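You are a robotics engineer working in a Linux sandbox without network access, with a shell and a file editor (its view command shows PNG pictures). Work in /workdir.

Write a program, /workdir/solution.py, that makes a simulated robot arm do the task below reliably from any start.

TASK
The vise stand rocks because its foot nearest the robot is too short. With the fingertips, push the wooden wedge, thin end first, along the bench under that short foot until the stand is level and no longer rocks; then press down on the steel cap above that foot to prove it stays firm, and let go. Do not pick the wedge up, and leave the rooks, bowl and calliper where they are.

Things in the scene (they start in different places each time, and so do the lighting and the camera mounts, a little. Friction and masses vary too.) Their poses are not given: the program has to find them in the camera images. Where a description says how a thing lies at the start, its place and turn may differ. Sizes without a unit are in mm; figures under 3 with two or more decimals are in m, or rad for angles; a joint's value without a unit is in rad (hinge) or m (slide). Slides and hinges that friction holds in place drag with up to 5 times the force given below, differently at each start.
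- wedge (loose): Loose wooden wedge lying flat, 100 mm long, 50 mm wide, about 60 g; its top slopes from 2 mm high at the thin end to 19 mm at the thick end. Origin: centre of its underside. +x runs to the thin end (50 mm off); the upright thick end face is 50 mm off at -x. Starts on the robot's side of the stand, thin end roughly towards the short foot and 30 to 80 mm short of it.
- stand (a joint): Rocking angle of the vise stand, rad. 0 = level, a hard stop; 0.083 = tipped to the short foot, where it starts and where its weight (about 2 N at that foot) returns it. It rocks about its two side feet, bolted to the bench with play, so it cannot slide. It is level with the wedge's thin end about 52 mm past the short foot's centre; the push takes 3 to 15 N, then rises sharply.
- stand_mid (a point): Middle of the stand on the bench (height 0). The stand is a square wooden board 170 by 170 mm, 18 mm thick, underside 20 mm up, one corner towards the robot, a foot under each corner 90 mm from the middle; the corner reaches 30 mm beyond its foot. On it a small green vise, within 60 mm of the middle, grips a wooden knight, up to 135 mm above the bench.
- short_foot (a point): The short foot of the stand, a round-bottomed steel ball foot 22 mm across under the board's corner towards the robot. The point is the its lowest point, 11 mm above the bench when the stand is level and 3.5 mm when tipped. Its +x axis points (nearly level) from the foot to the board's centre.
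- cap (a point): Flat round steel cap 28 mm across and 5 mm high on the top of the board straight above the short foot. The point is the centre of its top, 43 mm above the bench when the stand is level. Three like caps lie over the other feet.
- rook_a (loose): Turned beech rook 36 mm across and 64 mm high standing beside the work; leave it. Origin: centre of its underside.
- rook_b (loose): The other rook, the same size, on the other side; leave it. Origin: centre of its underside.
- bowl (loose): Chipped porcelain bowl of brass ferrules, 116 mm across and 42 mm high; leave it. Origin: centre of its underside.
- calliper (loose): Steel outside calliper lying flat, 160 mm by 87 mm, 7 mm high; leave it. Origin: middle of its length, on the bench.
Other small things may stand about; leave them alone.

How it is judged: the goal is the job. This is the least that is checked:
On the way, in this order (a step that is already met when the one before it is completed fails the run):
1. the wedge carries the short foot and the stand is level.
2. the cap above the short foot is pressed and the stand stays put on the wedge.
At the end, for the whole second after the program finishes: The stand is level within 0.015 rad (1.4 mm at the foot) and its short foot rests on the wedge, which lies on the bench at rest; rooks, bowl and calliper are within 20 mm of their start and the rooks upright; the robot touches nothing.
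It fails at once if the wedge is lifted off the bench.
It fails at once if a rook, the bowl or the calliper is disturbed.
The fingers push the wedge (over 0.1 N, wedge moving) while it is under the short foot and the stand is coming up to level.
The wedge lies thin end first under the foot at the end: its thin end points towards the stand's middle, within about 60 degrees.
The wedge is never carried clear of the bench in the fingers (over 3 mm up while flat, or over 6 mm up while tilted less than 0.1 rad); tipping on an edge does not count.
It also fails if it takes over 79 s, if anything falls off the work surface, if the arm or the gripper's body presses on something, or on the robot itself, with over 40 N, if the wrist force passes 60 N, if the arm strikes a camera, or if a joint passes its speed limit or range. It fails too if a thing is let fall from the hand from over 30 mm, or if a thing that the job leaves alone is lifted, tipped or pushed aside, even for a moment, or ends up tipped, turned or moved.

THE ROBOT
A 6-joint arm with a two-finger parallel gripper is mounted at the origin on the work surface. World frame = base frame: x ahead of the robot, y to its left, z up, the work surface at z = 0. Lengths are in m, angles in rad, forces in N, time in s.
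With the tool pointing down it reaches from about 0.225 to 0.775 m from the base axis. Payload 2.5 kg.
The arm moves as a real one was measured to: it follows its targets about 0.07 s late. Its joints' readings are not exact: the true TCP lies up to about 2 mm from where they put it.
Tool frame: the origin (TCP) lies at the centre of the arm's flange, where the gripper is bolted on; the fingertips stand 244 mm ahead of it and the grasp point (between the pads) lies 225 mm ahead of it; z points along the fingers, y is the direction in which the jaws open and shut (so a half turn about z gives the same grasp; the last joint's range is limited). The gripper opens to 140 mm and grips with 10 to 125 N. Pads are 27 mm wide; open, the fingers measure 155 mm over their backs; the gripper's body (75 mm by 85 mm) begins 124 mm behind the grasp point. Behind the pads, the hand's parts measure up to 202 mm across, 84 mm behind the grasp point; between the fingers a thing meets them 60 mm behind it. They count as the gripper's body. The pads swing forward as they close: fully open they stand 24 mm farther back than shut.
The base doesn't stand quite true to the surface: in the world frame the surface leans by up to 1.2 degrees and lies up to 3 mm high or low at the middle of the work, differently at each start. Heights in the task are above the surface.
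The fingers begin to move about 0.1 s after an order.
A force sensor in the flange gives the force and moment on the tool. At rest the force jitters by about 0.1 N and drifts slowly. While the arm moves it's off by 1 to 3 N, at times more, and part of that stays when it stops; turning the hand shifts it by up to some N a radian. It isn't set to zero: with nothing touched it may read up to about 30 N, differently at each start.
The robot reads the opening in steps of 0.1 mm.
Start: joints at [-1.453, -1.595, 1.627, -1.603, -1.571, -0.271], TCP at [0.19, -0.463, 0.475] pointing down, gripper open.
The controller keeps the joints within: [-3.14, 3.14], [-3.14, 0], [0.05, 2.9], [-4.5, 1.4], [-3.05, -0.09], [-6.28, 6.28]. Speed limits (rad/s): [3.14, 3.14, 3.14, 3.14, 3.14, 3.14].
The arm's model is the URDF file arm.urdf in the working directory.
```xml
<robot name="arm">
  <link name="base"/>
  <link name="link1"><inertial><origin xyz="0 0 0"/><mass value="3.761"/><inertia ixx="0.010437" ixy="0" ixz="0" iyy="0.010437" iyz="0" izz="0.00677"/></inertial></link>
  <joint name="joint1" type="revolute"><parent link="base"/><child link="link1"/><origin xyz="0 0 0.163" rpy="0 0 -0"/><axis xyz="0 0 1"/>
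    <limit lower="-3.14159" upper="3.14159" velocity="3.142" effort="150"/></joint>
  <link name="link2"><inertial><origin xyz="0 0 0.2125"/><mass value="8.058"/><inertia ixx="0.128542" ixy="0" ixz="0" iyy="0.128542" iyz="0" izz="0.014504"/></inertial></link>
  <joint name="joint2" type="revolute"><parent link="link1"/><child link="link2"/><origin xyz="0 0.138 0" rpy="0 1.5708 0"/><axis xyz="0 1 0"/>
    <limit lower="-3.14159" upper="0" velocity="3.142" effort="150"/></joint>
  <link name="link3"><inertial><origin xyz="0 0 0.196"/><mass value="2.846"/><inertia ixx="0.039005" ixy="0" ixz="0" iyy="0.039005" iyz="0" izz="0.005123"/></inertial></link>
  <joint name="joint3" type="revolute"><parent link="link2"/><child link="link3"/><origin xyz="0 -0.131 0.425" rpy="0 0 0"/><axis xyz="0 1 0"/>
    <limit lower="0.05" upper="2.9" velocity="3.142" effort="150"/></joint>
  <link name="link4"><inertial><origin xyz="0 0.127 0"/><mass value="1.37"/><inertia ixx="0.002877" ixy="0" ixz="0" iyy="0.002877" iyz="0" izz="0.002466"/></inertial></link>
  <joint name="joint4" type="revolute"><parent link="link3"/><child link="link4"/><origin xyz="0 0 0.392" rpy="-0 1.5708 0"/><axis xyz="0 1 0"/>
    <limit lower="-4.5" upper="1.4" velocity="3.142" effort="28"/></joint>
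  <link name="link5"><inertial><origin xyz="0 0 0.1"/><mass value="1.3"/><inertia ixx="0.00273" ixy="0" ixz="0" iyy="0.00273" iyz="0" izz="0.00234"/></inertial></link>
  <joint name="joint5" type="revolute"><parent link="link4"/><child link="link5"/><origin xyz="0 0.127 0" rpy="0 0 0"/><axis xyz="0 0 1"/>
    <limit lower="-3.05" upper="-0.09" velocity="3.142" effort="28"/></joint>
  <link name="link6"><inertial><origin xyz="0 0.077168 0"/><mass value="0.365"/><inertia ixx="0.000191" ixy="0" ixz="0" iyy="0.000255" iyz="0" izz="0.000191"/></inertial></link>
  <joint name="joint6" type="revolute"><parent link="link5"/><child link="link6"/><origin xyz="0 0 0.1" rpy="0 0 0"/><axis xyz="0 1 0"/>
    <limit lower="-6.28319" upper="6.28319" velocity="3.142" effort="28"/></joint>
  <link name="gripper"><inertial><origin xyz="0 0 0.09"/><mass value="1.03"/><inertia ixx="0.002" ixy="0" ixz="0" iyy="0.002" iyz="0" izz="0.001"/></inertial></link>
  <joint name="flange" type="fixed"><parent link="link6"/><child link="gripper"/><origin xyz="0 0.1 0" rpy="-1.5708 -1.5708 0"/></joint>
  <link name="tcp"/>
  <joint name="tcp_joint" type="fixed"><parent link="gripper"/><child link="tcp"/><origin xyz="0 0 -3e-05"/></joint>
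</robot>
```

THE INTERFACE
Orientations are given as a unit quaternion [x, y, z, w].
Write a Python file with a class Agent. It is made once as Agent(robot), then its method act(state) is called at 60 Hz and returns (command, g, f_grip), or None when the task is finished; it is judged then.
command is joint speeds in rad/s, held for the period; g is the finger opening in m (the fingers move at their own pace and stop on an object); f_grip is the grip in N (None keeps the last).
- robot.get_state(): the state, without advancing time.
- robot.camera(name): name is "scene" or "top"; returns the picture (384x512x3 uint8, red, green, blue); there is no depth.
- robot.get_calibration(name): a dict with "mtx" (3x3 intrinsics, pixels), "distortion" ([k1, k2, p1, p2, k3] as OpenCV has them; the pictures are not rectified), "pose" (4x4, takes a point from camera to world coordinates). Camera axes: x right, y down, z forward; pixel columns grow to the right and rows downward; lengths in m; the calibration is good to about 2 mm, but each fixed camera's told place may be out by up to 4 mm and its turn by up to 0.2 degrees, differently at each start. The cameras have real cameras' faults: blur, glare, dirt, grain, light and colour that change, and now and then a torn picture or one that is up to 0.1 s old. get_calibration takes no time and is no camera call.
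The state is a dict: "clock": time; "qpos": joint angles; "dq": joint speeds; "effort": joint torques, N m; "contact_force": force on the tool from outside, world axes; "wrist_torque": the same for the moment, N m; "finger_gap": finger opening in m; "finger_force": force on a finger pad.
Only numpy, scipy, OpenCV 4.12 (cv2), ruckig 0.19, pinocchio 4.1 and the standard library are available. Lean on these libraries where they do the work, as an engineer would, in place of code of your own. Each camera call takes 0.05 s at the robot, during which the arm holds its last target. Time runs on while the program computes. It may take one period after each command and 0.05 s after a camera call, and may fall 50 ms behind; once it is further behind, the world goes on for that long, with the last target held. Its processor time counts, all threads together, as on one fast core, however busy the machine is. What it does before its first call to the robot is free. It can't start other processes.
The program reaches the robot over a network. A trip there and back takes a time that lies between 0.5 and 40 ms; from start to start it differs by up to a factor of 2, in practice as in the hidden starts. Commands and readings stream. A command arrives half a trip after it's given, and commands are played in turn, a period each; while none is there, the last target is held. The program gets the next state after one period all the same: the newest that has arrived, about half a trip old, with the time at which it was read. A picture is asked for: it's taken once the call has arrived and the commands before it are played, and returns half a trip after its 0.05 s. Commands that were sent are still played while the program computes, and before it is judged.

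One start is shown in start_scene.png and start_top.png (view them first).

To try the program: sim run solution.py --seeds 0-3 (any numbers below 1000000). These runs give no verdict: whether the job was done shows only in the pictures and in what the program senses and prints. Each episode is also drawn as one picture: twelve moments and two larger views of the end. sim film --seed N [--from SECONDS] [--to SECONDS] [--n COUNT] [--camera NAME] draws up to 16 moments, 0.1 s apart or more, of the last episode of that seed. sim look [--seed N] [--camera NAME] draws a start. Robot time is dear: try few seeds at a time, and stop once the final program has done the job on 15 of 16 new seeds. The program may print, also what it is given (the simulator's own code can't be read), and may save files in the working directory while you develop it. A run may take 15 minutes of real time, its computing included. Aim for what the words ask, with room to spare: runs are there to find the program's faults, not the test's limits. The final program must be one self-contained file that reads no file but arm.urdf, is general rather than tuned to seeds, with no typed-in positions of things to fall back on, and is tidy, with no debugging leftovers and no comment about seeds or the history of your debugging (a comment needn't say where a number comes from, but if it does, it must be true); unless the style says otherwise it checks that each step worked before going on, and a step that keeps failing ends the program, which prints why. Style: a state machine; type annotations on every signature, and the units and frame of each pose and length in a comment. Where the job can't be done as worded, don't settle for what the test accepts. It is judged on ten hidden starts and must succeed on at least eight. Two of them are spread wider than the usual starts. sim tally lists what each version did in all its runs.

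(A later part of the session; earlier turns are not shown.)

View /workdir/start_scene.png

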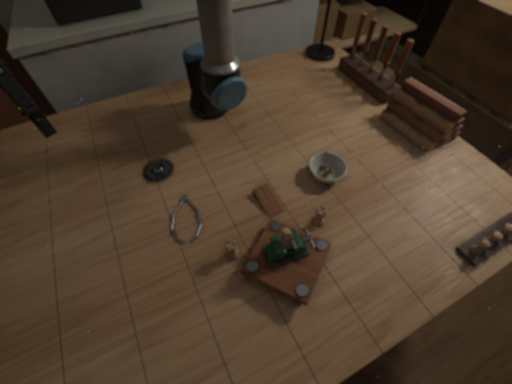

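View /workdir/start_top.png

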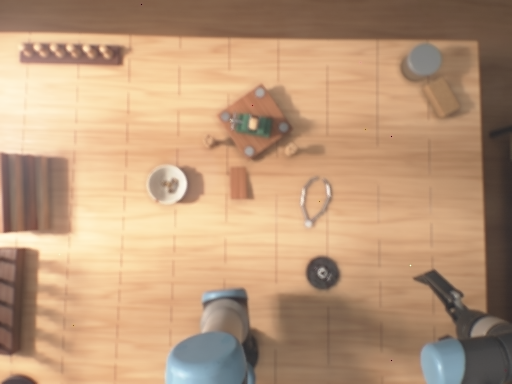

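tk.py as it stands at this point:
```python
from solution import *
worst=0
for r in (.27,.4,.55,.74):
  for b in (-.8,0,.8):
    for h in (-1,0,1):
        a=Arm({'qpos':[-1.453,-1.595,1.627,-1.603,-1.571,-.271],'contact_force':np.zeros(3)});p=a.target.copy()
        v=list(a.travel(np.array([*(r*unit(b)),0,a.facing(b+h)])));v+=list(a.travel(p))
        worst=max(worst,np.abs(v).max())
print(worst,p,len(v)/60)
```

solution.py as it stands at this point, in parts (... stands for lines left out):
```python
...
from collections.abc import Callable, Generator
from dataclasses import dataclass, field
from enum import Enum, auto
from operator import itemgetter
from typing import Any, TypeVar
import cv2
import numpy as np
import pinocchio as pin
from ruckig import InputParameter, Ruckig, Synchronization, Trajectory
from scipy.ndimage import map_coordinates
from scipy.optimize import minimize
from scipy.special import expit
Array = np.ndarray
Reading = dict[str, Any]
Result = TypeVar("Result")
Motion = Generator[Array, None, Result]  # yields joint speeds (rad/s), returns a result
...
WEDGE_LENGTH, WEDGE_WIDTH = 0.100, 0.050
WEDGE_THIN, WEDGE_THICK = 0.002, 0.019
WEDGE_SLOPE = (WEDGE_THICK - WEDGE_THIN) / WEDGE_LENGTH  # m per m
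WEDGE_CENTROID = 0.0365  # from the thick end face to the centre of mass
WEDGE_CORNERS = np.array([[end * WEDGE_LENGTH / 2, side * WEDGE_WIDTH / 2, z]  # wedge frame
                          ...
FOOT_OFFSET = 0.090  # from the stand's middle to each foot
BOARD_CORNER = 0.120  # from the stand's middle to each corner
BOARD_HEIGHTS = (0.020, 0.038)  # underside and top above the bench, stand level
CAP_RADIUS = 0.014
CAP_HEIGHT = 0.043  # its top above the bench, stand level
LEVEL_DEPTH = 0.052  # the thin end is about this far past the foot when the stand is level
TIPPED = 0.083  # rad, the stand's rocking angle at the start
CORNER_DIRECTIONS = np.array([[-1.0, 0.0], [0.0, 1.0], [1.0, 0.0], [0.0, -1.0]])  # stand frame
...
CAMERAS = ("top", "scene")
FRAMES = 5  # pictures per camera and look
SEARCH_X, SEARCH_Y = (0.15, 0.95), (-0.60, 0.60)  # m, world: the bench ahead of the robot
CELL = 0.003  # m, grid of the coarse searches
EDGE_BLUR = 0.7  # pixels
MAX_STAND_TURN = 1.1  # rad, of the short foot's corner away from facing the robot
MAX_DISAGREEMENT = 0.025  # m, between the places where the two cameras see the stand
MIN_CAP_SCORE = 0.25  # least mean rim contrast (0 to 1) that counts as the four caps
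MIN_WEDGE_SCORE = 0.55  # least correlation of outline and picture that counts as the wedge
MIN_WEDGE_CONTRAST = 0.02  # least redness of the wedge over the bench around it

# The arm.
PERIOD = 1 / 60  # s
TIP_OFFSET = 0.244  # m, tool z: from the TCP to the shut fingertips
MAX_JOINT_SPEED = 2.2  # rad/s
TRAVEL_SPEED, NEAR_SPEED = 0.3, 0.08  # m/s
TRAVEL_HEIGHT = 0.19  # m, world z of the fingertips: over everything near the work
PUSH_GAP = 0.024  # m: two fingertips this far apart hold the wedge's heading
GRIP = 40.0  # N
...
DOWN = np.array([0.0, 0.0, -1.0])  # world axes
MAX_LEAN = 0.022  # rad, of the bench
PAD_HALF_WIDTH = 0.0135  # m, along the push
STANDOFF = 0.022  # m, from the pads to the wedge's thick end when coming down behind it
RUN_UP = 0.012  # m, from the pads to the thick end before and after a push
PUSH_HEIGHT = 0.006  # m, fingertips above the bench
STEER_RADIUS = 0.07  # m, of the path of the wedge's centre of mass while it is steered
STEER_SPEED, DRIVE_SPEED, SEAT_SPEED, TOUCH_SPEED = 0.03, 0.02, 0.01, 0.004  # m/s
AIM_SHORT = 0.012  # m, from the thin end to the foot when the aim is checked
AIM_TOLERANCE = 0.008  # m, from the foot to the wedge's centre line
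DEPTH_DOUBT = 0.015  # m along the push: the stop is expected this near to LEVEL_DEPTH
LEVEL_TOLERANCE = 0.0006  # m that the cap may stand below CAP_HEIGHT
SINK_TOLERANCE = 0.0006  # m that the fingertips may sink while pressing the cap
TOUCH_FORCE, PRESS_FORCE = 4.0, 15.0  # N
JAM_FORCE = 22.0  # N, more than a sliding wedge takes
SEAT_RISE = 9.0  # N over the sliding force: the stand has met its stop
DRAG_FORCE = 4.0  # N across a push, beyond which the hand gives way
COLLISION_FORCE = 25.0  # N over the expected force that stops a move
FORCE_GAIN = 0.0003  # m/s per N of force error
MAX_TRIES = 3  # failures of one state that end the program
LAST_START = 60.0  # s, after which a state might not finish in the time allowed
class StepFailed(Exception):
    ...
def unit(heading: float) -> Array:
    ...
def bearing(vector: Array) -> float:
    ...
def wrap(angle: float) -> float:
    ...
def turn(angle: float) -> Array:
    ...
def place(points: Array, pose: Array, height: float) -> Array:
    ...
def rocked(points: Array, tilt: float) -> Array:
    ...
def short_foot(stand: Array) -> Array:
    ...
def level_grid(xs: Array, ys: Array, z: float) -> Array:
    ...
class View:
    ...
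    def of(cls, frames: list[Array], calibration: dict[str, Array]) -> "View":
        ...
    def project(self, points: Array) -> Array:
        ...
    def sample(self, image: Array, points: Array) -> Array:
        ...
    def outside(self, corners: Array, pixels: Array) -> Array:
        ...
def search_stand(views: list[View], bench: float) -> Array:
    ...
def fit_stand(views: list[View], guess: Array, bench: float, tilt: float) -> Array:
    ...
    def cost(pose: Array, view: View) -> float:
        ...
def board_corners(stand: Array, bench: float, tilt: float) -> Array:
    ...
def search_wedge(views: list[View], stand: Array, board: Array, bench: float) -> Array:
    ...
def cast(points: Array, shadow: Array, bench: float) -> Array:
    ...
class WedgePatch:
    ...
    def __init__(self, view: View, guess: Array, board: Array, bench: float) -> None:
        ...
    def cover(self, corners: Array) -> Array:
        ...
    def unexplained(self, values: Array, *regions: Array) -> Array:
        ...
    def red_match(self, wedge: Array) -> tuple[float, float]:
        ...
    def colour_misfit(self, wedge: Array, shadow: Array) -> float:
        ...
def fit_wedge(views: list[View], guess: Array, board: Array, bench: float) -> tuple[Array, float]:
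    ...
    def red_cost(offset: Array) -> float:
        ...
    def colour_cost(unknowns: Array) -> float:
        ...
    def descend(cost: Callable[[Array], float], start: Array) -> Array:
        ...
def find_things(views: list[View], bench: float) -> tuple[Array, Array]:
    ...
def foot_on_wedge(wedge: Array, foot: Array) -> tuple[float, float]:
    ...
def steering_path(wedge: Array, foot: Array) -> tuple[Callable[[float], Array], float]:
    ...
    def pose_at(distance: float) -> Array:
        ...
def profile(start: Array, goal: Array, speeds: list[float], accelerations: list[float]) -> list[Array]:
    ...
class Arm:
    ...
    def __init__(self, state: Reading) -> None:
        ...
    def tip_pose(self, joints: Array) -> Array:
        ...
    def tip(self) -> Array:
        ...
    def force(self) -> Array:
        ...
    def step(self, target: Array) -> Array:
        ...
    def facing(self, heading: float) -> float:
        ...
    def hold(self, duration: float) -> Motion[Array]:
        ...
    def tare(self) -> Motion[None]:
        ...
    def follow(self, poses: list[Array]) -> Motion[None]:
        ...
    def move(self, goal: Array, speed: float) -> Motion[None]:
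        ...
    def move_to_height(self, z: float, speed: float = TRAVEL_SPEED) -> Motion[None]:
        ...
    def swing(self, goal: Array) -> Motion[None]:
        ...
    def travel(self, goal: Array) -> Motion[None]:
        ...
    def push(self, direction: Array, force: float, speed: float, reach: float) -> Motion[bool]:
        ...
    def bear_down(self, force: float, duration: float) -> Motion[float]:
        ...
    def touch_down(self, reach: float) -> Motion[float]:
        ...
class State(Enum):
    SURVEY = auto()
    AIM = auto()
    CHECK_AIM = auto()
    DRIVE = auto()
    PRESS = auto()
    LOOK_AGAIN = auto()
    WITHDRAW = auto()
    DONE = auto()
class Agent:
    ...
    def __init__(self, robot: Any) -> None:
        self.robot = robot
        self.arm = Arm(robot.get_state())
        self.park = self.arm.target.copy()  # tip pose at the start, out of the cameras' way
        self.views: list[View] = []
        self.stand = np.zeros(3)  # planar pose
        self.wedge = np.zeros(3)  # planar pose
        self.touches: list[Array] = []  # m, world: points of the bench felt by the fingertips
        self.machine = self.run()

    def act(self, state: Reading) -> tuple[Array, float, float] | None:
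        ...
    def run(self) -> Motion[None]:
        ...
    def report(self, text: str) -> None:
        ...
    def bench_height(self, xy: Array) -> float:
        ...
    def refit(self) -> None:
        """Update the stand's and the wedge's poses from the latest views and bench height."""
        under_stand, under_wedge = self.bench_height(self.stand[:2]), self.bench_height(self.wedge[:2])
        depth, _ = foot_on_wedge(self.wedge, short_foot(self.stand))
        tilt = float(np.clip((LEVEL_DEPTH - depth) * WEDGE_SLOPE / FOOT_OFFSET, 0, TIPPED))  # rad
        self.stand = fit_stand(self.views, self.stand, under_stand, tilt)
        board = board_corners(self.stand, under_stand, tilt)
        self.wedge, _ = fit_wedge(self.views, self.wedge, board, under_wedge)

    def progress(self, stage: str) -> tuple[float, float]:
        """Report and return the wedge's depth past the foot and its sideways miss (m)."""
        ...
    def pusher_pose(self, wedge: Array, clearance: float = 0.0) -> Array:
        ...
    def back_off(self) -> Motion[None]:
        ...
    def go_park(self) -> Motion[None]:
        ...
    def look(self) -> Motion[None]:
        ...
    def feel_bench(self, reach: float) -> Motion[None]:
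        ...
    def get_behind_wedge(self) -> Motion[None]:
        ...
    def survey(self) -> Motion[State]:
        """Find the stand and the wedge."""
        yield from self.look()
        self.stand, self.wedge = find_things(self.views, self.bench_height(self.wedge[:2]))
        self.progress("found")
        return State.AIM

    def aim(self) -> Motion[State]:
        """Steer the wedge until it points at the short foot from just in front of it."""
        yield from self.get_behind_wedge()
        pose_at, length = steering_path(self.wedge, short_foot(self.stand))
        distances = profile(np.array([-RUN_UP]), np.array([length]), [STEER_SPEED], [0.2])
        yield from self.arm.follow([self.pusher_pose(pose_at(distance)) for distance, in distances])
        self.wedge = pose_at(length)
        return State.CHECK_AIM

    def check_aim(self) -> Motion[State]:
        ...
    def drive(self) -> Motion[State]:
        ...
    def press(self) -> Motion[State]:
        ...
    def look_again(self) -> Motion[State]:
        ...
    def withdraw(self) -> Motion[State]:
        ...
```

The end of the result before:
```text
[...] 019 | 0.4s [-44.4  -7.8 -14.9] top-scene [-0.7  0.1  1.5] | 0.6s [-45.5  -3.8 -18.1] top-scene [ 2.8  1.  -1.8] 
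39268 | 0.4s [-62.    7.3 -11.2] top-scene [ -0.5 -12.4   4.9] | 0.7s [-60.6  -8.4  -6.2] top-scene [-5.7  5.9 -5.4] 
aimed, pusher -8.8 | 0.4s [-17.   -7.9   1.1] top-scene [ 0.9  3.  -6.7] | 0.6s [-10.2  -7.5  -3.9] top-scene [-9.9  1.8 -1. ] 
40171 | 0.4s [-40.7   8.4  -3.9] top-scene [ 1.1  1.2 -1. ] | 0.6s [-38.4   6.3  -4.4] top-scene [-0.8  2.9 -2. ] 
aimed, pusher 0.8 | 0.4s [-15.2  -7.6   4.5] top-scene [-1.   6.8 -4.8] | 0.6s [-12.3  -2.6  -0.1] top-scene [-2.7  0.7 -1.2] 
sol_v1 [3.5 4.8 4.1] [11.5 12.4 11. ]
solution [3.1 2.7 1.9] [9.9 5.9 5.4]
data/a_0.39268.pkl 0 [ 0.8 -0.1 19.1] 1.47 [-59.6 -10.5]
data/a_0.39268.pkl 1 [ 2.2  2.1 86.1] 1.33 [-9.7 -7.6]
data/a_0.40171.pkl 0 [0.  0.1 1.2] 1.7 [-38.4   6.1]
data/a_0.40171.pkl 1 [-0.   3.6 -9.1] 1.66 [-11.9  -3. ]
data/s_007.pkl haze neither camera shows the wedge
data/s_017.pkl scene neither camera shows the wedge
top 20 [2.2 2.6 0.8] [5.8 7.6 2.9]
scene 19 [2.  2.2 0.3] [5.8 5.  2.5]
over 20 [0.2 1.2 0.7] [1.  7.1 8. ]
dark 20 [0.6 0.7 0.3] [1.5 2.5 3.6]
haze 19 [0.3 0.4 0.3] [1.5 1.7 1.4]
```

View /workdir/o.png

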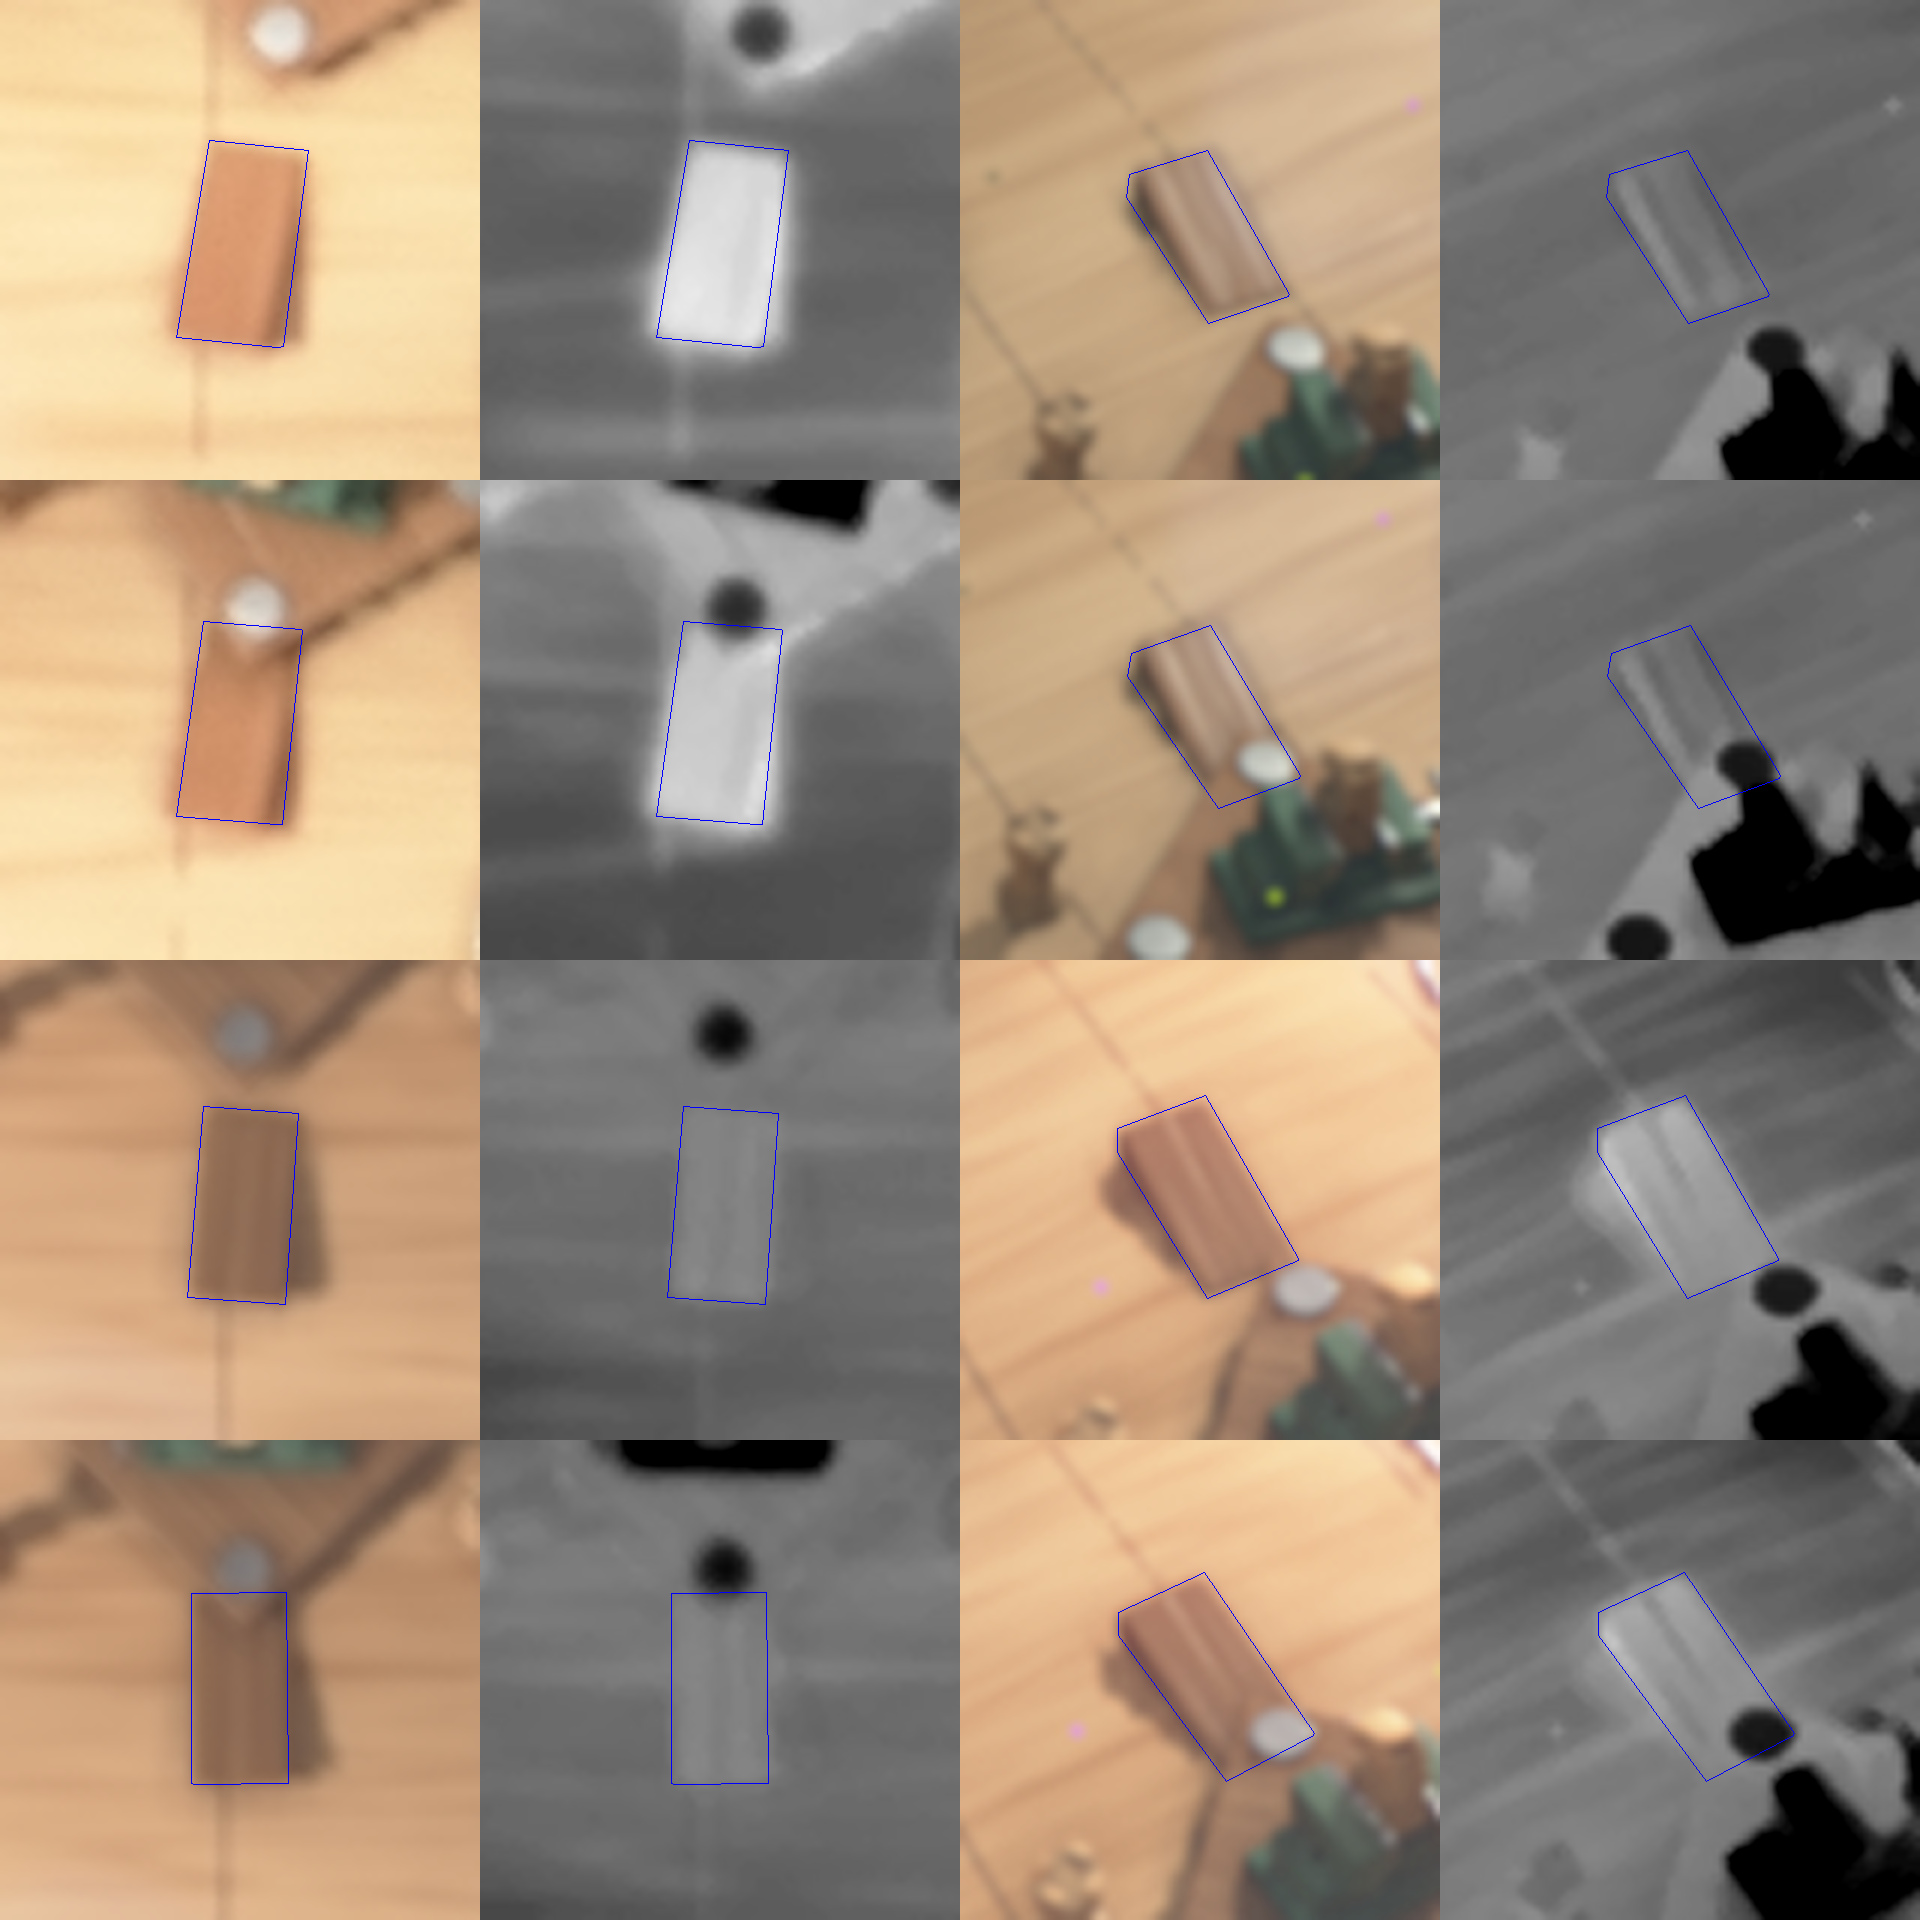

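```bash
cd /workdir; python - <<'E'
s=open('solution.py').read()
for a,b in [("        self.touches: list","        self.pushed_heading: float | None = None  # rad, world: as the fingertips left the wedge\n        self.touches: list"),
("self.wedge, board, under_wedge)\n","""self.wedge, board, under_wedge)
        if self.pushed_heading is not None and abs(self.wedge[2] - self.pushed_heading) < HEADING_DOUBT:
            self.wedge[2] = self.pushed_heading  # two fingertips set it more exactly than it is seen
"""),
("        self.progress(\"found\")","        self.pushed_heading = None\n        self.progress(\"found\")"),
("        self.wedge = pose_at(length)\n","        self.wedge = pose_at(length)\n        self.pushed_heading = float(self.wedge[2])\n"),
("MIN_CAP_SCORE = ","HEADING_DOUBT = 0.15  # rad, in the wedge's heading as seen in poor light\nMIN_CAP_SCORE = "),
("AIM_TOLERANCE = 0.008","AIM_TOLERANCE = 0.009")]:
    assert s.count(a)==1,a
    s=s.replace(a,b)
open('solution.py','w').write(s)
E
python tk.py && sim run solution.py --seeds 1006,1007
```

```text
1.5481254163263536 [ 0.18959856 -0.46250579  0.23138191 -1.18199633] 6.683333333333334
seed 1006: ran (42.58 s, 0.93 s of it while the program computed)
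  peaks (forces smoothed over 0.04 s; joint_speed as a share of its limit): {'wrist_N': 16.3, 'joint_speed': 0.39}
  printed:
    [ 0.1 s] found: thin end -60.0 mm past the foot, -10.0 mm off line
    [15.1 s] aimed: thin end -8.0 mm past the foot, -2.8 mm off line
    [27.5 s] driven with 13 N: thin end 55.9 mm past the foot, -3.4 mm off line
    [38.6 s] pressed with 15 N: the cap gave 0.15 mm and stands 42.90 mm above the bench
    [38.6 s] the stand is level and firm
seed 1007: ran (42.14 s, 0.82 s of it while the program computed)
  peaks (forces smoothed over 0.04 s; joint_speed as a share of its limit): {'wrist_N': 16.85, 'joint_speed': 0.39}
  printed:
    [ 0.1 s] found: thin end -37.9 mm past the foot, 6.2 mm off line
    [14.9 s] aimed: thin end -11.9 mm past the foot, -0.3 mm off line
    [27.2 s] driven with 14 N: thin end 55.8 mm past the foot, -0.9 mm off line
    [38.3 s] pressed with 15 N: the cap gave 0.15 mm and stands 43.02 mm above the bench
    [38.3 s] the stand is level and firm
seed 1006 drawn, picture: /workdir/pics/film_46_1006.png
seed 1007 drawn, picture: /workdir/pics/film_46_1007.png
2 run
```

```bash
cd /workdir; md5sum solution.py; sim run solution.py --seeds 2000-2005 | tee f1.txt
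```

```text
87fe03870fbc71837c46bc6a2672933e  solution.py
seed 2000: ran (41.63 s, 0.72 s of it while the program computed)
  peaks (forces smoothed over 0.04 s; joint_speed as a share of its limit): {'wrist_N': 16.15, 'joint_speed': 0.39}
  printed:
    [ 0.1 s] found: thin end -65.8 mm past the foot, -18.7 mm off line
    [14.6 s] aimed: thin end -10.1 mm past the foot, 1.1 mm off line
    [26.8 s] driven with 14 N: thin end 53.1 mm past the foot, 1.1 mm off line
    [37.7 s] pressed with 15 N: the cap gave 0.16 mm and stands 43.16 mm above the bench
    [37.7 s] the stand is level and firm
seed 2001: ran (41.77 s, 0.79 s of it while the program computed)
  peaks (forces smoothed over 0.04 s; joint_speed as a share of its limit): {'wrist_N': 16.69, 'joint_speed': 0.39}
  printed:
    [ 0.1 s] found: thin end -64.3 mm past the foot, -4.5 mm off line
    [15.0 s] aimed: thin end -10.0 mm past the foot, 1.2 mm off line
    [27.0 s] driven with 14 N: thin end 53.7 mm past the foot, 1.2 mm off line
    [38.0 s] pressed with 15 N: the cap gave 0.17 mm and stands 43.04 mm above the bench
    [38.0 s] the stand is level and firm
seed 2002: ran (42.51 s, 0.97 s of it while the program computed)
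  peaks (forces smoothed over 0.04 s; joint_speed as a share of its limit): {'wrist_N': 16.06, 'joint_speed': 0.4}
  printed:
    [ 0.1 s] found: thin end -71.3 mm past the foot, -18.6 mm off line
    [15.1 s] aimed: thin end -15.6 mm past the foot, 2.0 mm off line
    [27.8 s] driven with 13 N: thin end 57.3 mm past the foot, 2.4 mm off line
    [38.7 s] pressed with 15 N: the cap gave 0.15 mm and stands 43.06 mm above the bench
    [38.7 s] the stand is level and firm
seed 2003: ran (43.78 s, 0.74 s of it while the program computed)
  peaks (forces smoothed over 0.04 s; joint_speed as a share of its limit): {'wrist_N': 15.94, 'joint_speed': 0.39}
  printed:
    [ 0.1 s] found: thin end -66.3 mm past the foot, 27.0 mm off line
    [16.3 s] aimed: thin end -14.2 mm past the foot, 0.1 mm off line
    [28.8 s] driven with 14 N: thin end 55.8 mm past the foot, -0.4 mm off line
    [39.8 s] pressed with 15 N: the cap gave 0.15 mm and stands 42.98 mm above the bench
    [39.8 s] the stand is level and firm
seed 2004: ran (41.42 s, 0.98 s of it while the program computed)
  peaks (forces smoothed over 0.04 s; joint_speed as a share of its limit): {'wrist_N': 15.91, 'joint_speed': 0.4}
  printed:
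    [ 0.1 s] found: thin end -73.7 mm past the foot, 17.7 mm off line
    [14.5 s] aimed: thin end -10.7 mm past the foot, 1.6 mm off line
    [26.6 s] driven with 14 N: thin end 53.4 mm past the foot, 1.8 mm off line
    [37.6 s] pressed with 15 N: the cap gave 0.12 mm and stands 43.08 mm above the bench
    [37.6 s] the stand is level and firm
seed 2005: ran (45.21 s, 0.93 s of it while the program computed)
  peaks (forces smoothed over 0.04 s; joint_speed as a share of its limit): {'wrist_N': 16.91, 'joint_speed': 0.39}
  printed:
    [ 0.1 s] found: thin end -48.3 mm past the foot, 23.4 mm off line
    [17.1 s] aimed: thin end -8.8 mm past the foot, 1.2 mm off line
    [29.6 s] driven with 13 N: thin end 53.7 mm past the foot, -0.1 mm off line
    [40.3 s] pressed with 15 N: the cap gave 0.16 mm and stands 43.05 mm above the bench
    [40.3 s] the stand is level and firm
seed 2000 drawn, picture: /workdir/pics/film_52_2000.png
seed 2001 drawn, picture: /workdir/pics/film_52_2001.png
seed 2002 drawn, picture: /workdir/pics/film_52_2002.png
seed 2003 drawn, picture: /workdir/pics/film_52_2003.png
seed 2004 drawn, picture: /workdir/pics/film_52_2004.png
seed 2005 drawn, picture: /workdir/pics/film_52_2005.png
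6 run
```

```bash
cd /workdir; sim run solution.py --seeds 2006-2010 | tee f2.txt
```

```text
seed 2006: ran (46.86 s, 0.89 s of it while the program computed)
  peaks (forces smoothed over 0.04 s; joint_speed as a share of its limit): {'wrist_N': 16.91, 'joint_speed': 0.39}
  printed:
    [ 0.1 s] found: thin end -37.4 mm past the foot, -2.5 mm off line
    [17.5 s] aimed: thin end -8.8 mm past the foot, 1.2 mm off line
    [30.5 s] driven with 14 N: thin end 52.1 mm past the foot, 0.9 mm off line
    [41.5 s] pressed with 15 N: the cap gave 0.14 mm and stands 43.02 mm above the bench
    [41.5 s] the stand is level and firm
seed 2007: ran (41.31 s, 0.64 s of it while the program computed)
  peaks (forces smoothed over 0.04 s; joint_speed as a share of its limit): {'wrist_N': 17.07, 'joint_speed': 0.4}
  printed:
    [ 0.1 s] found: thin end -49.4 mm past the foot, -19.6 mm off line
    [14.2 s] aimed: thin end -13.5 mm past the foot, -0.5 mm off line
    [26.4 s] driven with 13 N: thin end 56.0 mm past the foot, -1.2 mm off line
    [37.4 s] pressed with 15 N: the cap gave 0.14 mm and stands 42.95 mm above the bench
    [37.4 s] the stand is level and firm
seed 2008: ran (41.87 s, 0.72 s of it while the program computed)
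  peaks (forces smoothed over 0.04 s; joint_speed as a share of its limit): {'wrist_N': 16.62, 'joint_speed': 0.39}
  printed:
    [ 0.1 s] found: thin end -44.2 mm past the foot, 12.9 mm off line
    [14.3 s] aimed: thin end -11.5 mm past the foot, 0.0 mm off line
    [26.9 s] driven with 14 N: thin end 54.4 mm past the foot, 0.7 mm off line
    [37.8 s] pressed with 15 N: the cap gave 0.15 mm and stands 43.06 mm above the bench
    [37.8 s] the stand is level and firm
seed 2009: ran (40.91 s, 0.76 s of it while the program computed)
  peaks (forces smoothed over 0.04 s; joint_speed as a share of its limit): {'wrist_N': 16.57, 'joint_speed': 0.39}
  printed:
    [ 0.1 s] found: thin end -67.4 mm past the foot, -22.6 mm off line
    [13.8 s] aimed: thin end -13.7 mm past the foot, 1.4 mm off line
    [26.2 s] driven with 13 N: thin end 56.7 mm past the foot, 1.6 mm off line
    [37.2 s] pressed with 15 N: the cap gave 0.15 mm and stands 42.93 mm above the bench
    [37.2 s] the stand is level and firm
seed 2010: ran (42.45 s, 0.78 s of it while the program computed)
  peaks (forces smoothed over 0.04 s; joint_speed as a share of its limit): {'wrist_N': 16.73, 'joint_speed': 0.39}
  printed:
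    [ 0.1 s] found: thin end -54.1 mm past the foot, 5.8 mm off line
    [15.4 s] aimed: thin end -12.5 mm past the foot, 0.8 mm off line
    [27.8 s] driven with 14 N: thin end 57.0 mm past the foot, 0.8 mm off line
    [38.7 s] pressed with 15 N: the cap gave 0.14 mm and stands 43.06 mm above the bench
    [38.7 s] the stand is level and firm
seed 2006 drawn, picture: /workdir/pics/film_57_2006.png
seed 2007 drawn, picture: /workdir/pics/film_57_2007.png
seed 2008 drawn, picture: /workdir/pics/film_57_2008.png
seed 2009 drawn, picture: /workdir/pics/film_57_2009.png
seed 2010 drawn, picture: /workdir/pics/film_57_2010.png
5 run
```

```bash
cd /workdir; md5sum solution.py; sim run solution.py --seeds 2011-2015 | tee f3.txt; sim tally; python - <<'E'
import cv2,glob,numpy as np,ast
t=[]
for s in range(2000,2016):
    im=cv2.imread(sorted(glob.glob('pics/film_*_%d.png'%s))[-1])[770:1000,130:450]
    im=cv2.resize(im,None,fx=1.5,fy=1.5,interpolation=cv2.INTER_CUBIC);cv2.putText(im,str(s),(5,20),0,.6,(0,0,0),2);t.append(im)
cv2.imwrite('o.png',np.vstack([np.hstack(t[i:i+4]) for i in range(0,16,4)]))
src=open('solution.py').read();T=ast.parse(src)
print('unannotated',[n.name for n in ast.walk(T) if isinstance(n,ast.FunctionDef) and (n.returns is None or any(a.annotation is None and a.arg not in('self','cls') for a in n.args.args))])
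used={n.id for n in ast.walk(T) if isinstance(n,ast.Name) and isinstance(n.ctx,ast.Load)}
print('unused',[n.id for n in ast.walk(T) if isinstance(n,ast.Name) and n.id.isupper() and n.id not in used],[a.name for n in T.body if isinstance(n,(ast.Import,ast.ImportFrom)) for a in n.names if (a.asname or a.name) not in used])
E
```

View /workdir/o.png

```text
87fe03870fbc71837c46bc6a2672933e  solution.py
seed 2011: ran (41.33 s, 0.69 s of it while the program computed)
  peaks (forces smoothed over 0.04 s; joint_speed as a share of its limit): {'wrist_N': 15.84, 'joint_speed': 0.4}
  printed:
    [ 0.1 s] found: thin end -59.8 mm past the foot, 16.3 mm off line
    [14.4 s] aimed: thin end -9.9 mm past the foot, 0.1 mm off line
    [26.6 s] driven with 14 N: thin end 52.6 mm past the foot, 0.5 mm off line
    [37.5 s] pressed with 15 N: the cap gave 0.16 mm and stands 43.09 mm above the bench
    [37.5 s] the stand is level and firm
seed 2012: ran (42.23 s, 0.81 s of it while the program computed)
  peaks (forces smoothed over 0.04 s; joint_speed as a share of its limit): {'wrist_N': 16.53, 'joint_speed': 0.4}
  printed:
    [ 0.1 s] found: thin end -40.8 mm past the foot, 21.0 mm off line
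    [14.9 s] aimed: thin end -12.5 mm past the foot, -0.4 mm off line
    [27.2 s] driven with 13 N: thin end 54.8 mm past the foot, -0.7 mm off line
    [38.4 s] pressed with 15 N: the cap gave 0.16 mm and stands 42.95 mm above the bench
    [38.4 s] the stand is level and firm
seed 2013: ran (41.43 s, 0.69 s of it while the program computed)
  peaks (forces smoothed over 0.04 s; joint_speed as a share of its limit): {'wrist_N': 16.9, 'joint_speed': 0.4}
  printed:
    [ 0.1 s] found: thin end -50.4 mm past the foot, -23.7 mm off line
    [15.1 s] aimed: thin end -9.4 mm past the foot, 0.8 mm off line
    [26.9 s] driven with 13 N: thin end 53.4 mm past the foot, 1.2 mm off line
    [37.7 s] pressed with 15 N: the cap gave 0.16 mm and stands 43.04 mm above the bench
    [37.7 s] the stand is level and firm
seed 2014: ran (40.95 s, 0.6 s of it while the program computed)
  peaks (forces smoothed over 0.04 s; joint_speed as a share of its limit): {'wrist_N': 16.77, 'joint_speed': 0.4}
  printed:
    [ 0.1 s] found: thin end -35.4 mm past the foot, -14.4 mm off line
    [13.7 s] aimed: thin end -14.9 mm past the foot, 1.2 mm off line
    [26.0 s] driven with 13 N: thin end 56.7 mm past the foot, 0.9 mm off line
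    [37.1 s] pressed with 15 N: the cap gave 0.16 mm and stands 42.97 mm above the bench
    [37.1 s] the stand is level and firm
seed 2015: ran (41.29 s, 0.71 s of it while the program computed)
  peaks (forces smoothed over 0.04 s; joint_speed as a share of its limit): {'wrist_N': 16.51, 'joint_speed': 0.39}
  printed:
    [ 0.1 s] found: thin end -67.2 mm past the foot, 10.7 mm off line
    [14.6 s] aimed: thin end -8.2 mm past the foot, 6.5 mm off line
    [26.5 s] driven with 13 N: thin end 54.0 mm past the foot, 7.4 mm off line
    [37.5 s] pressed with 15 N: the cap gave 0.16 mm and stands 42.74 mm above the bench
    [37.5 s] the stand is level and firm
seed 2011 drawn, picture: /workdir/pics/film_62_2011.png
seed 2012 drawn, picture: /workdir/pics/film_62_2012.png
seed 2013 drawn, picture: /workdir/pics/film_62_2013.png
seed 2014 drawn, picture: /workdir/pics/film_62_2014.png
seed 2015 drawn, picture: /workdir/pics/film_62_2015.png
5 run
version 1, grab.py: 4 runs, on seeds 0-3; peak wrist force 0 N, highest fall 0 mm, largest shift of a thing to be left alone 0 mm
version 2, grab.py: 16 runs, on seeds 4-19; peak wrist force 0 N, highest fall 0 mm, largest shift of a thing to be left alone 0 mm
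version 3, dev.py: 1 runs, on seeds 4; peak wrist force 33 N, highest fall 0 mm, largest shift of a thing to be left alone 0 mm
version 4, dev.py: 4 runs, on seeds 1,9,13,18; peak wrist force 12 N, highest fall 0 mm, largest shift of a thing to be left alone 0 mm
version 5, dev.py: 6 runs, on seeds 1,7,9,13,17-18; peak wrist force 17 N, highest fall 0 mm, largest shift of a thing to be left alone 0 mm
version 6, dev.py: 1 runs, on seeds 12; peak wrist force 17 N, highest fall 0 mm, largest shift of a thing to be left alone 0 mm
version 7, solution.py: 10 runs, on seeds 1000-1009; peak wrist force 17 N, highest fall 0 mm, largest shift of a thing to be left alone 0 mm
version 8, dev.py: 2 runs, on seeds 1006-1007; peak wrist force 14 N, highest fall 0 mm, largest shift of a thing to be left alone 0 mm
version 9, solution.py as it stands: 18 runs, on seeds 1006-1007,2000-2015; peak wrist force 17 N, highest fall 0 mm, largest shift of a thing to be left alone 0 mm
unannotated []
unused ['SURVEY', 'AIM', 'CHECK_AIM', 'DRIVE', 'PRESS', 'LOOK_AGAIN', 'WITHDRAW', 'DONE'] []
```

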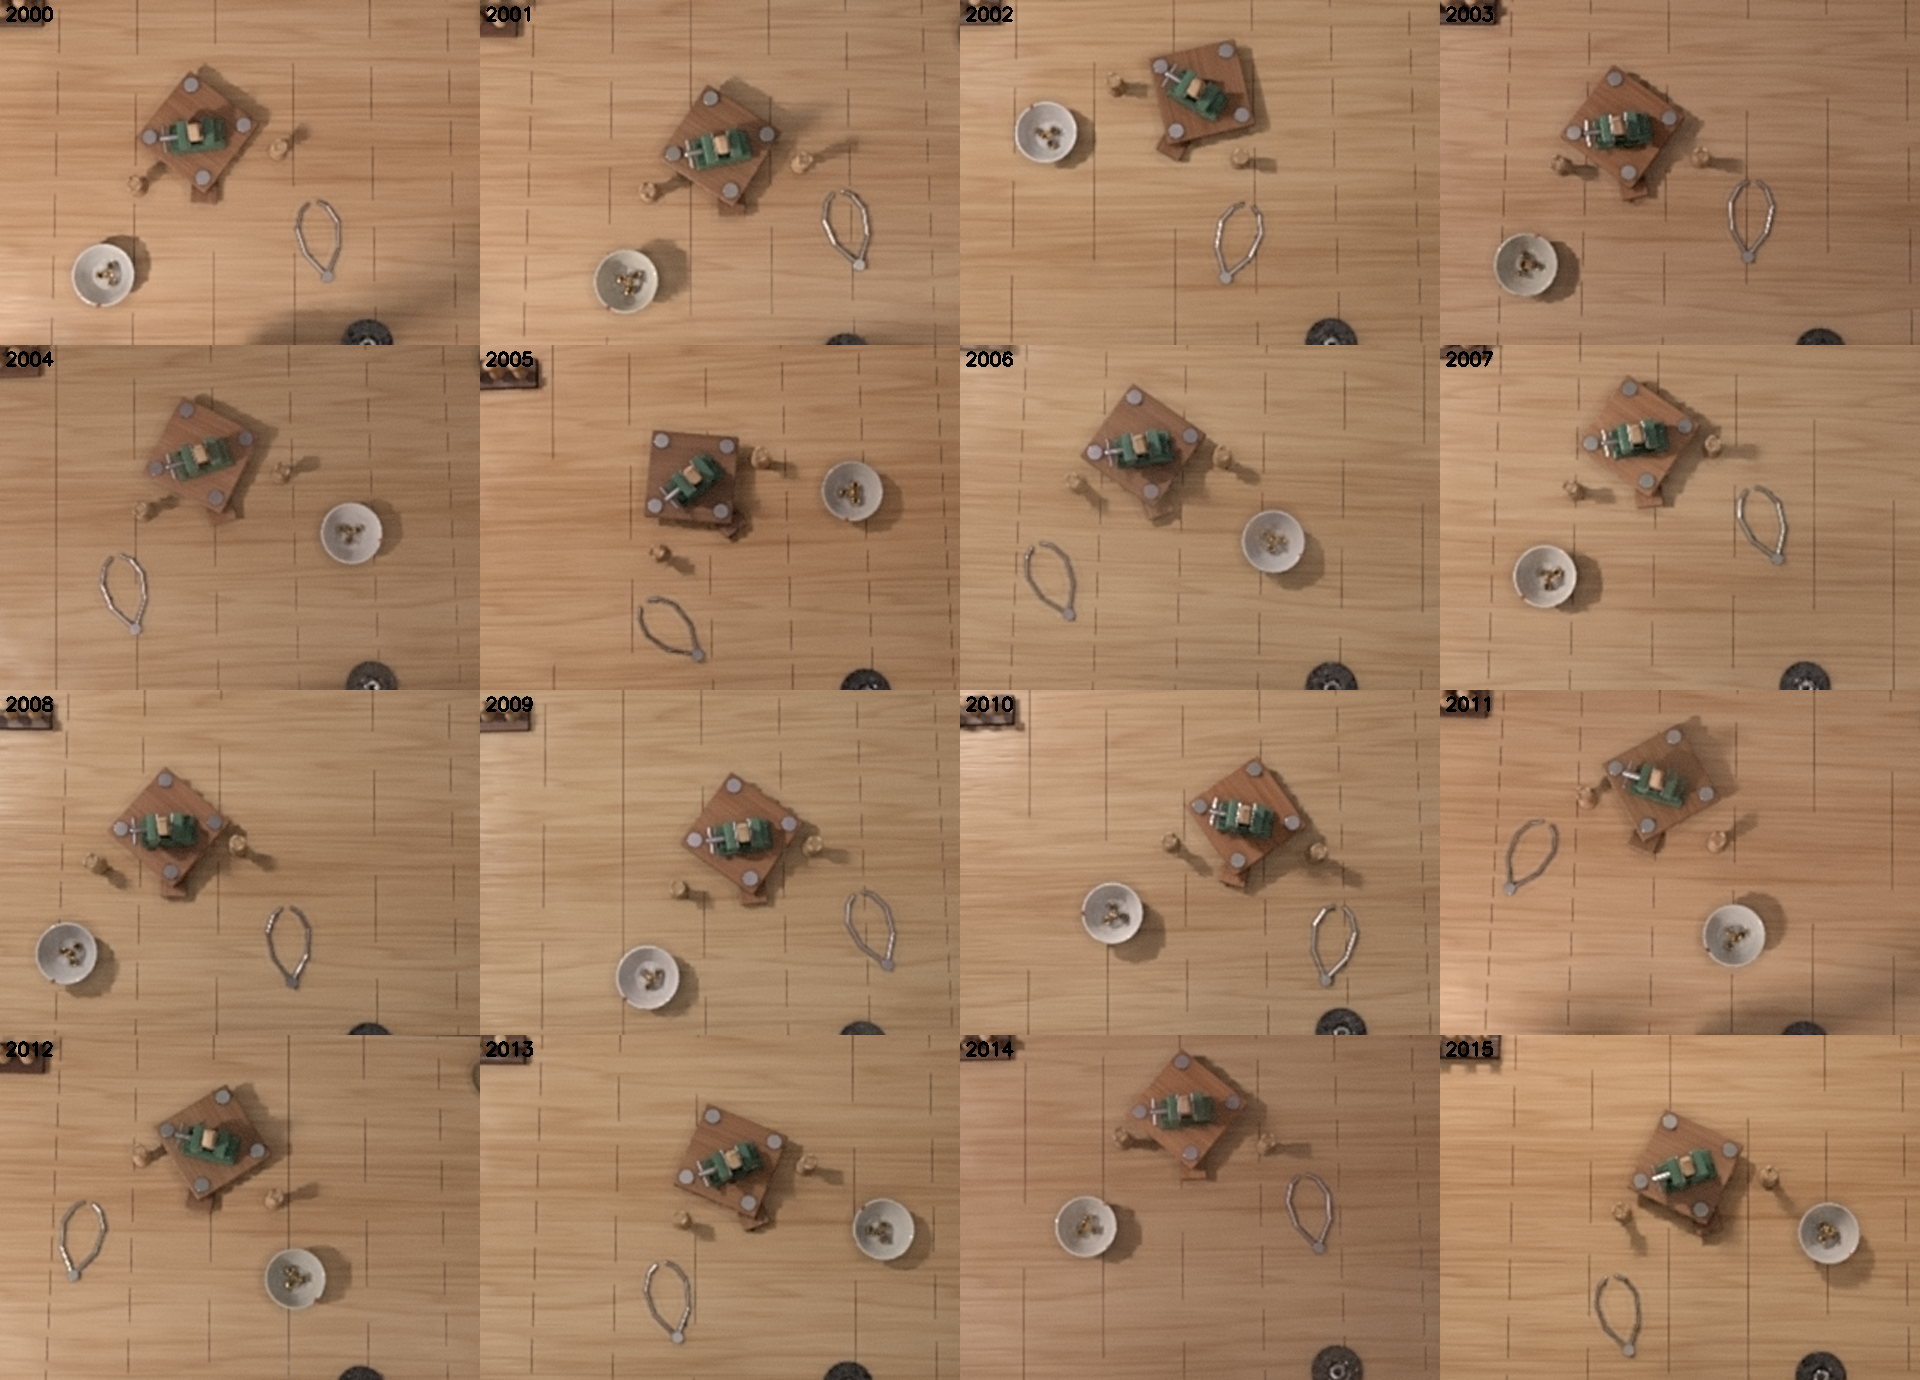

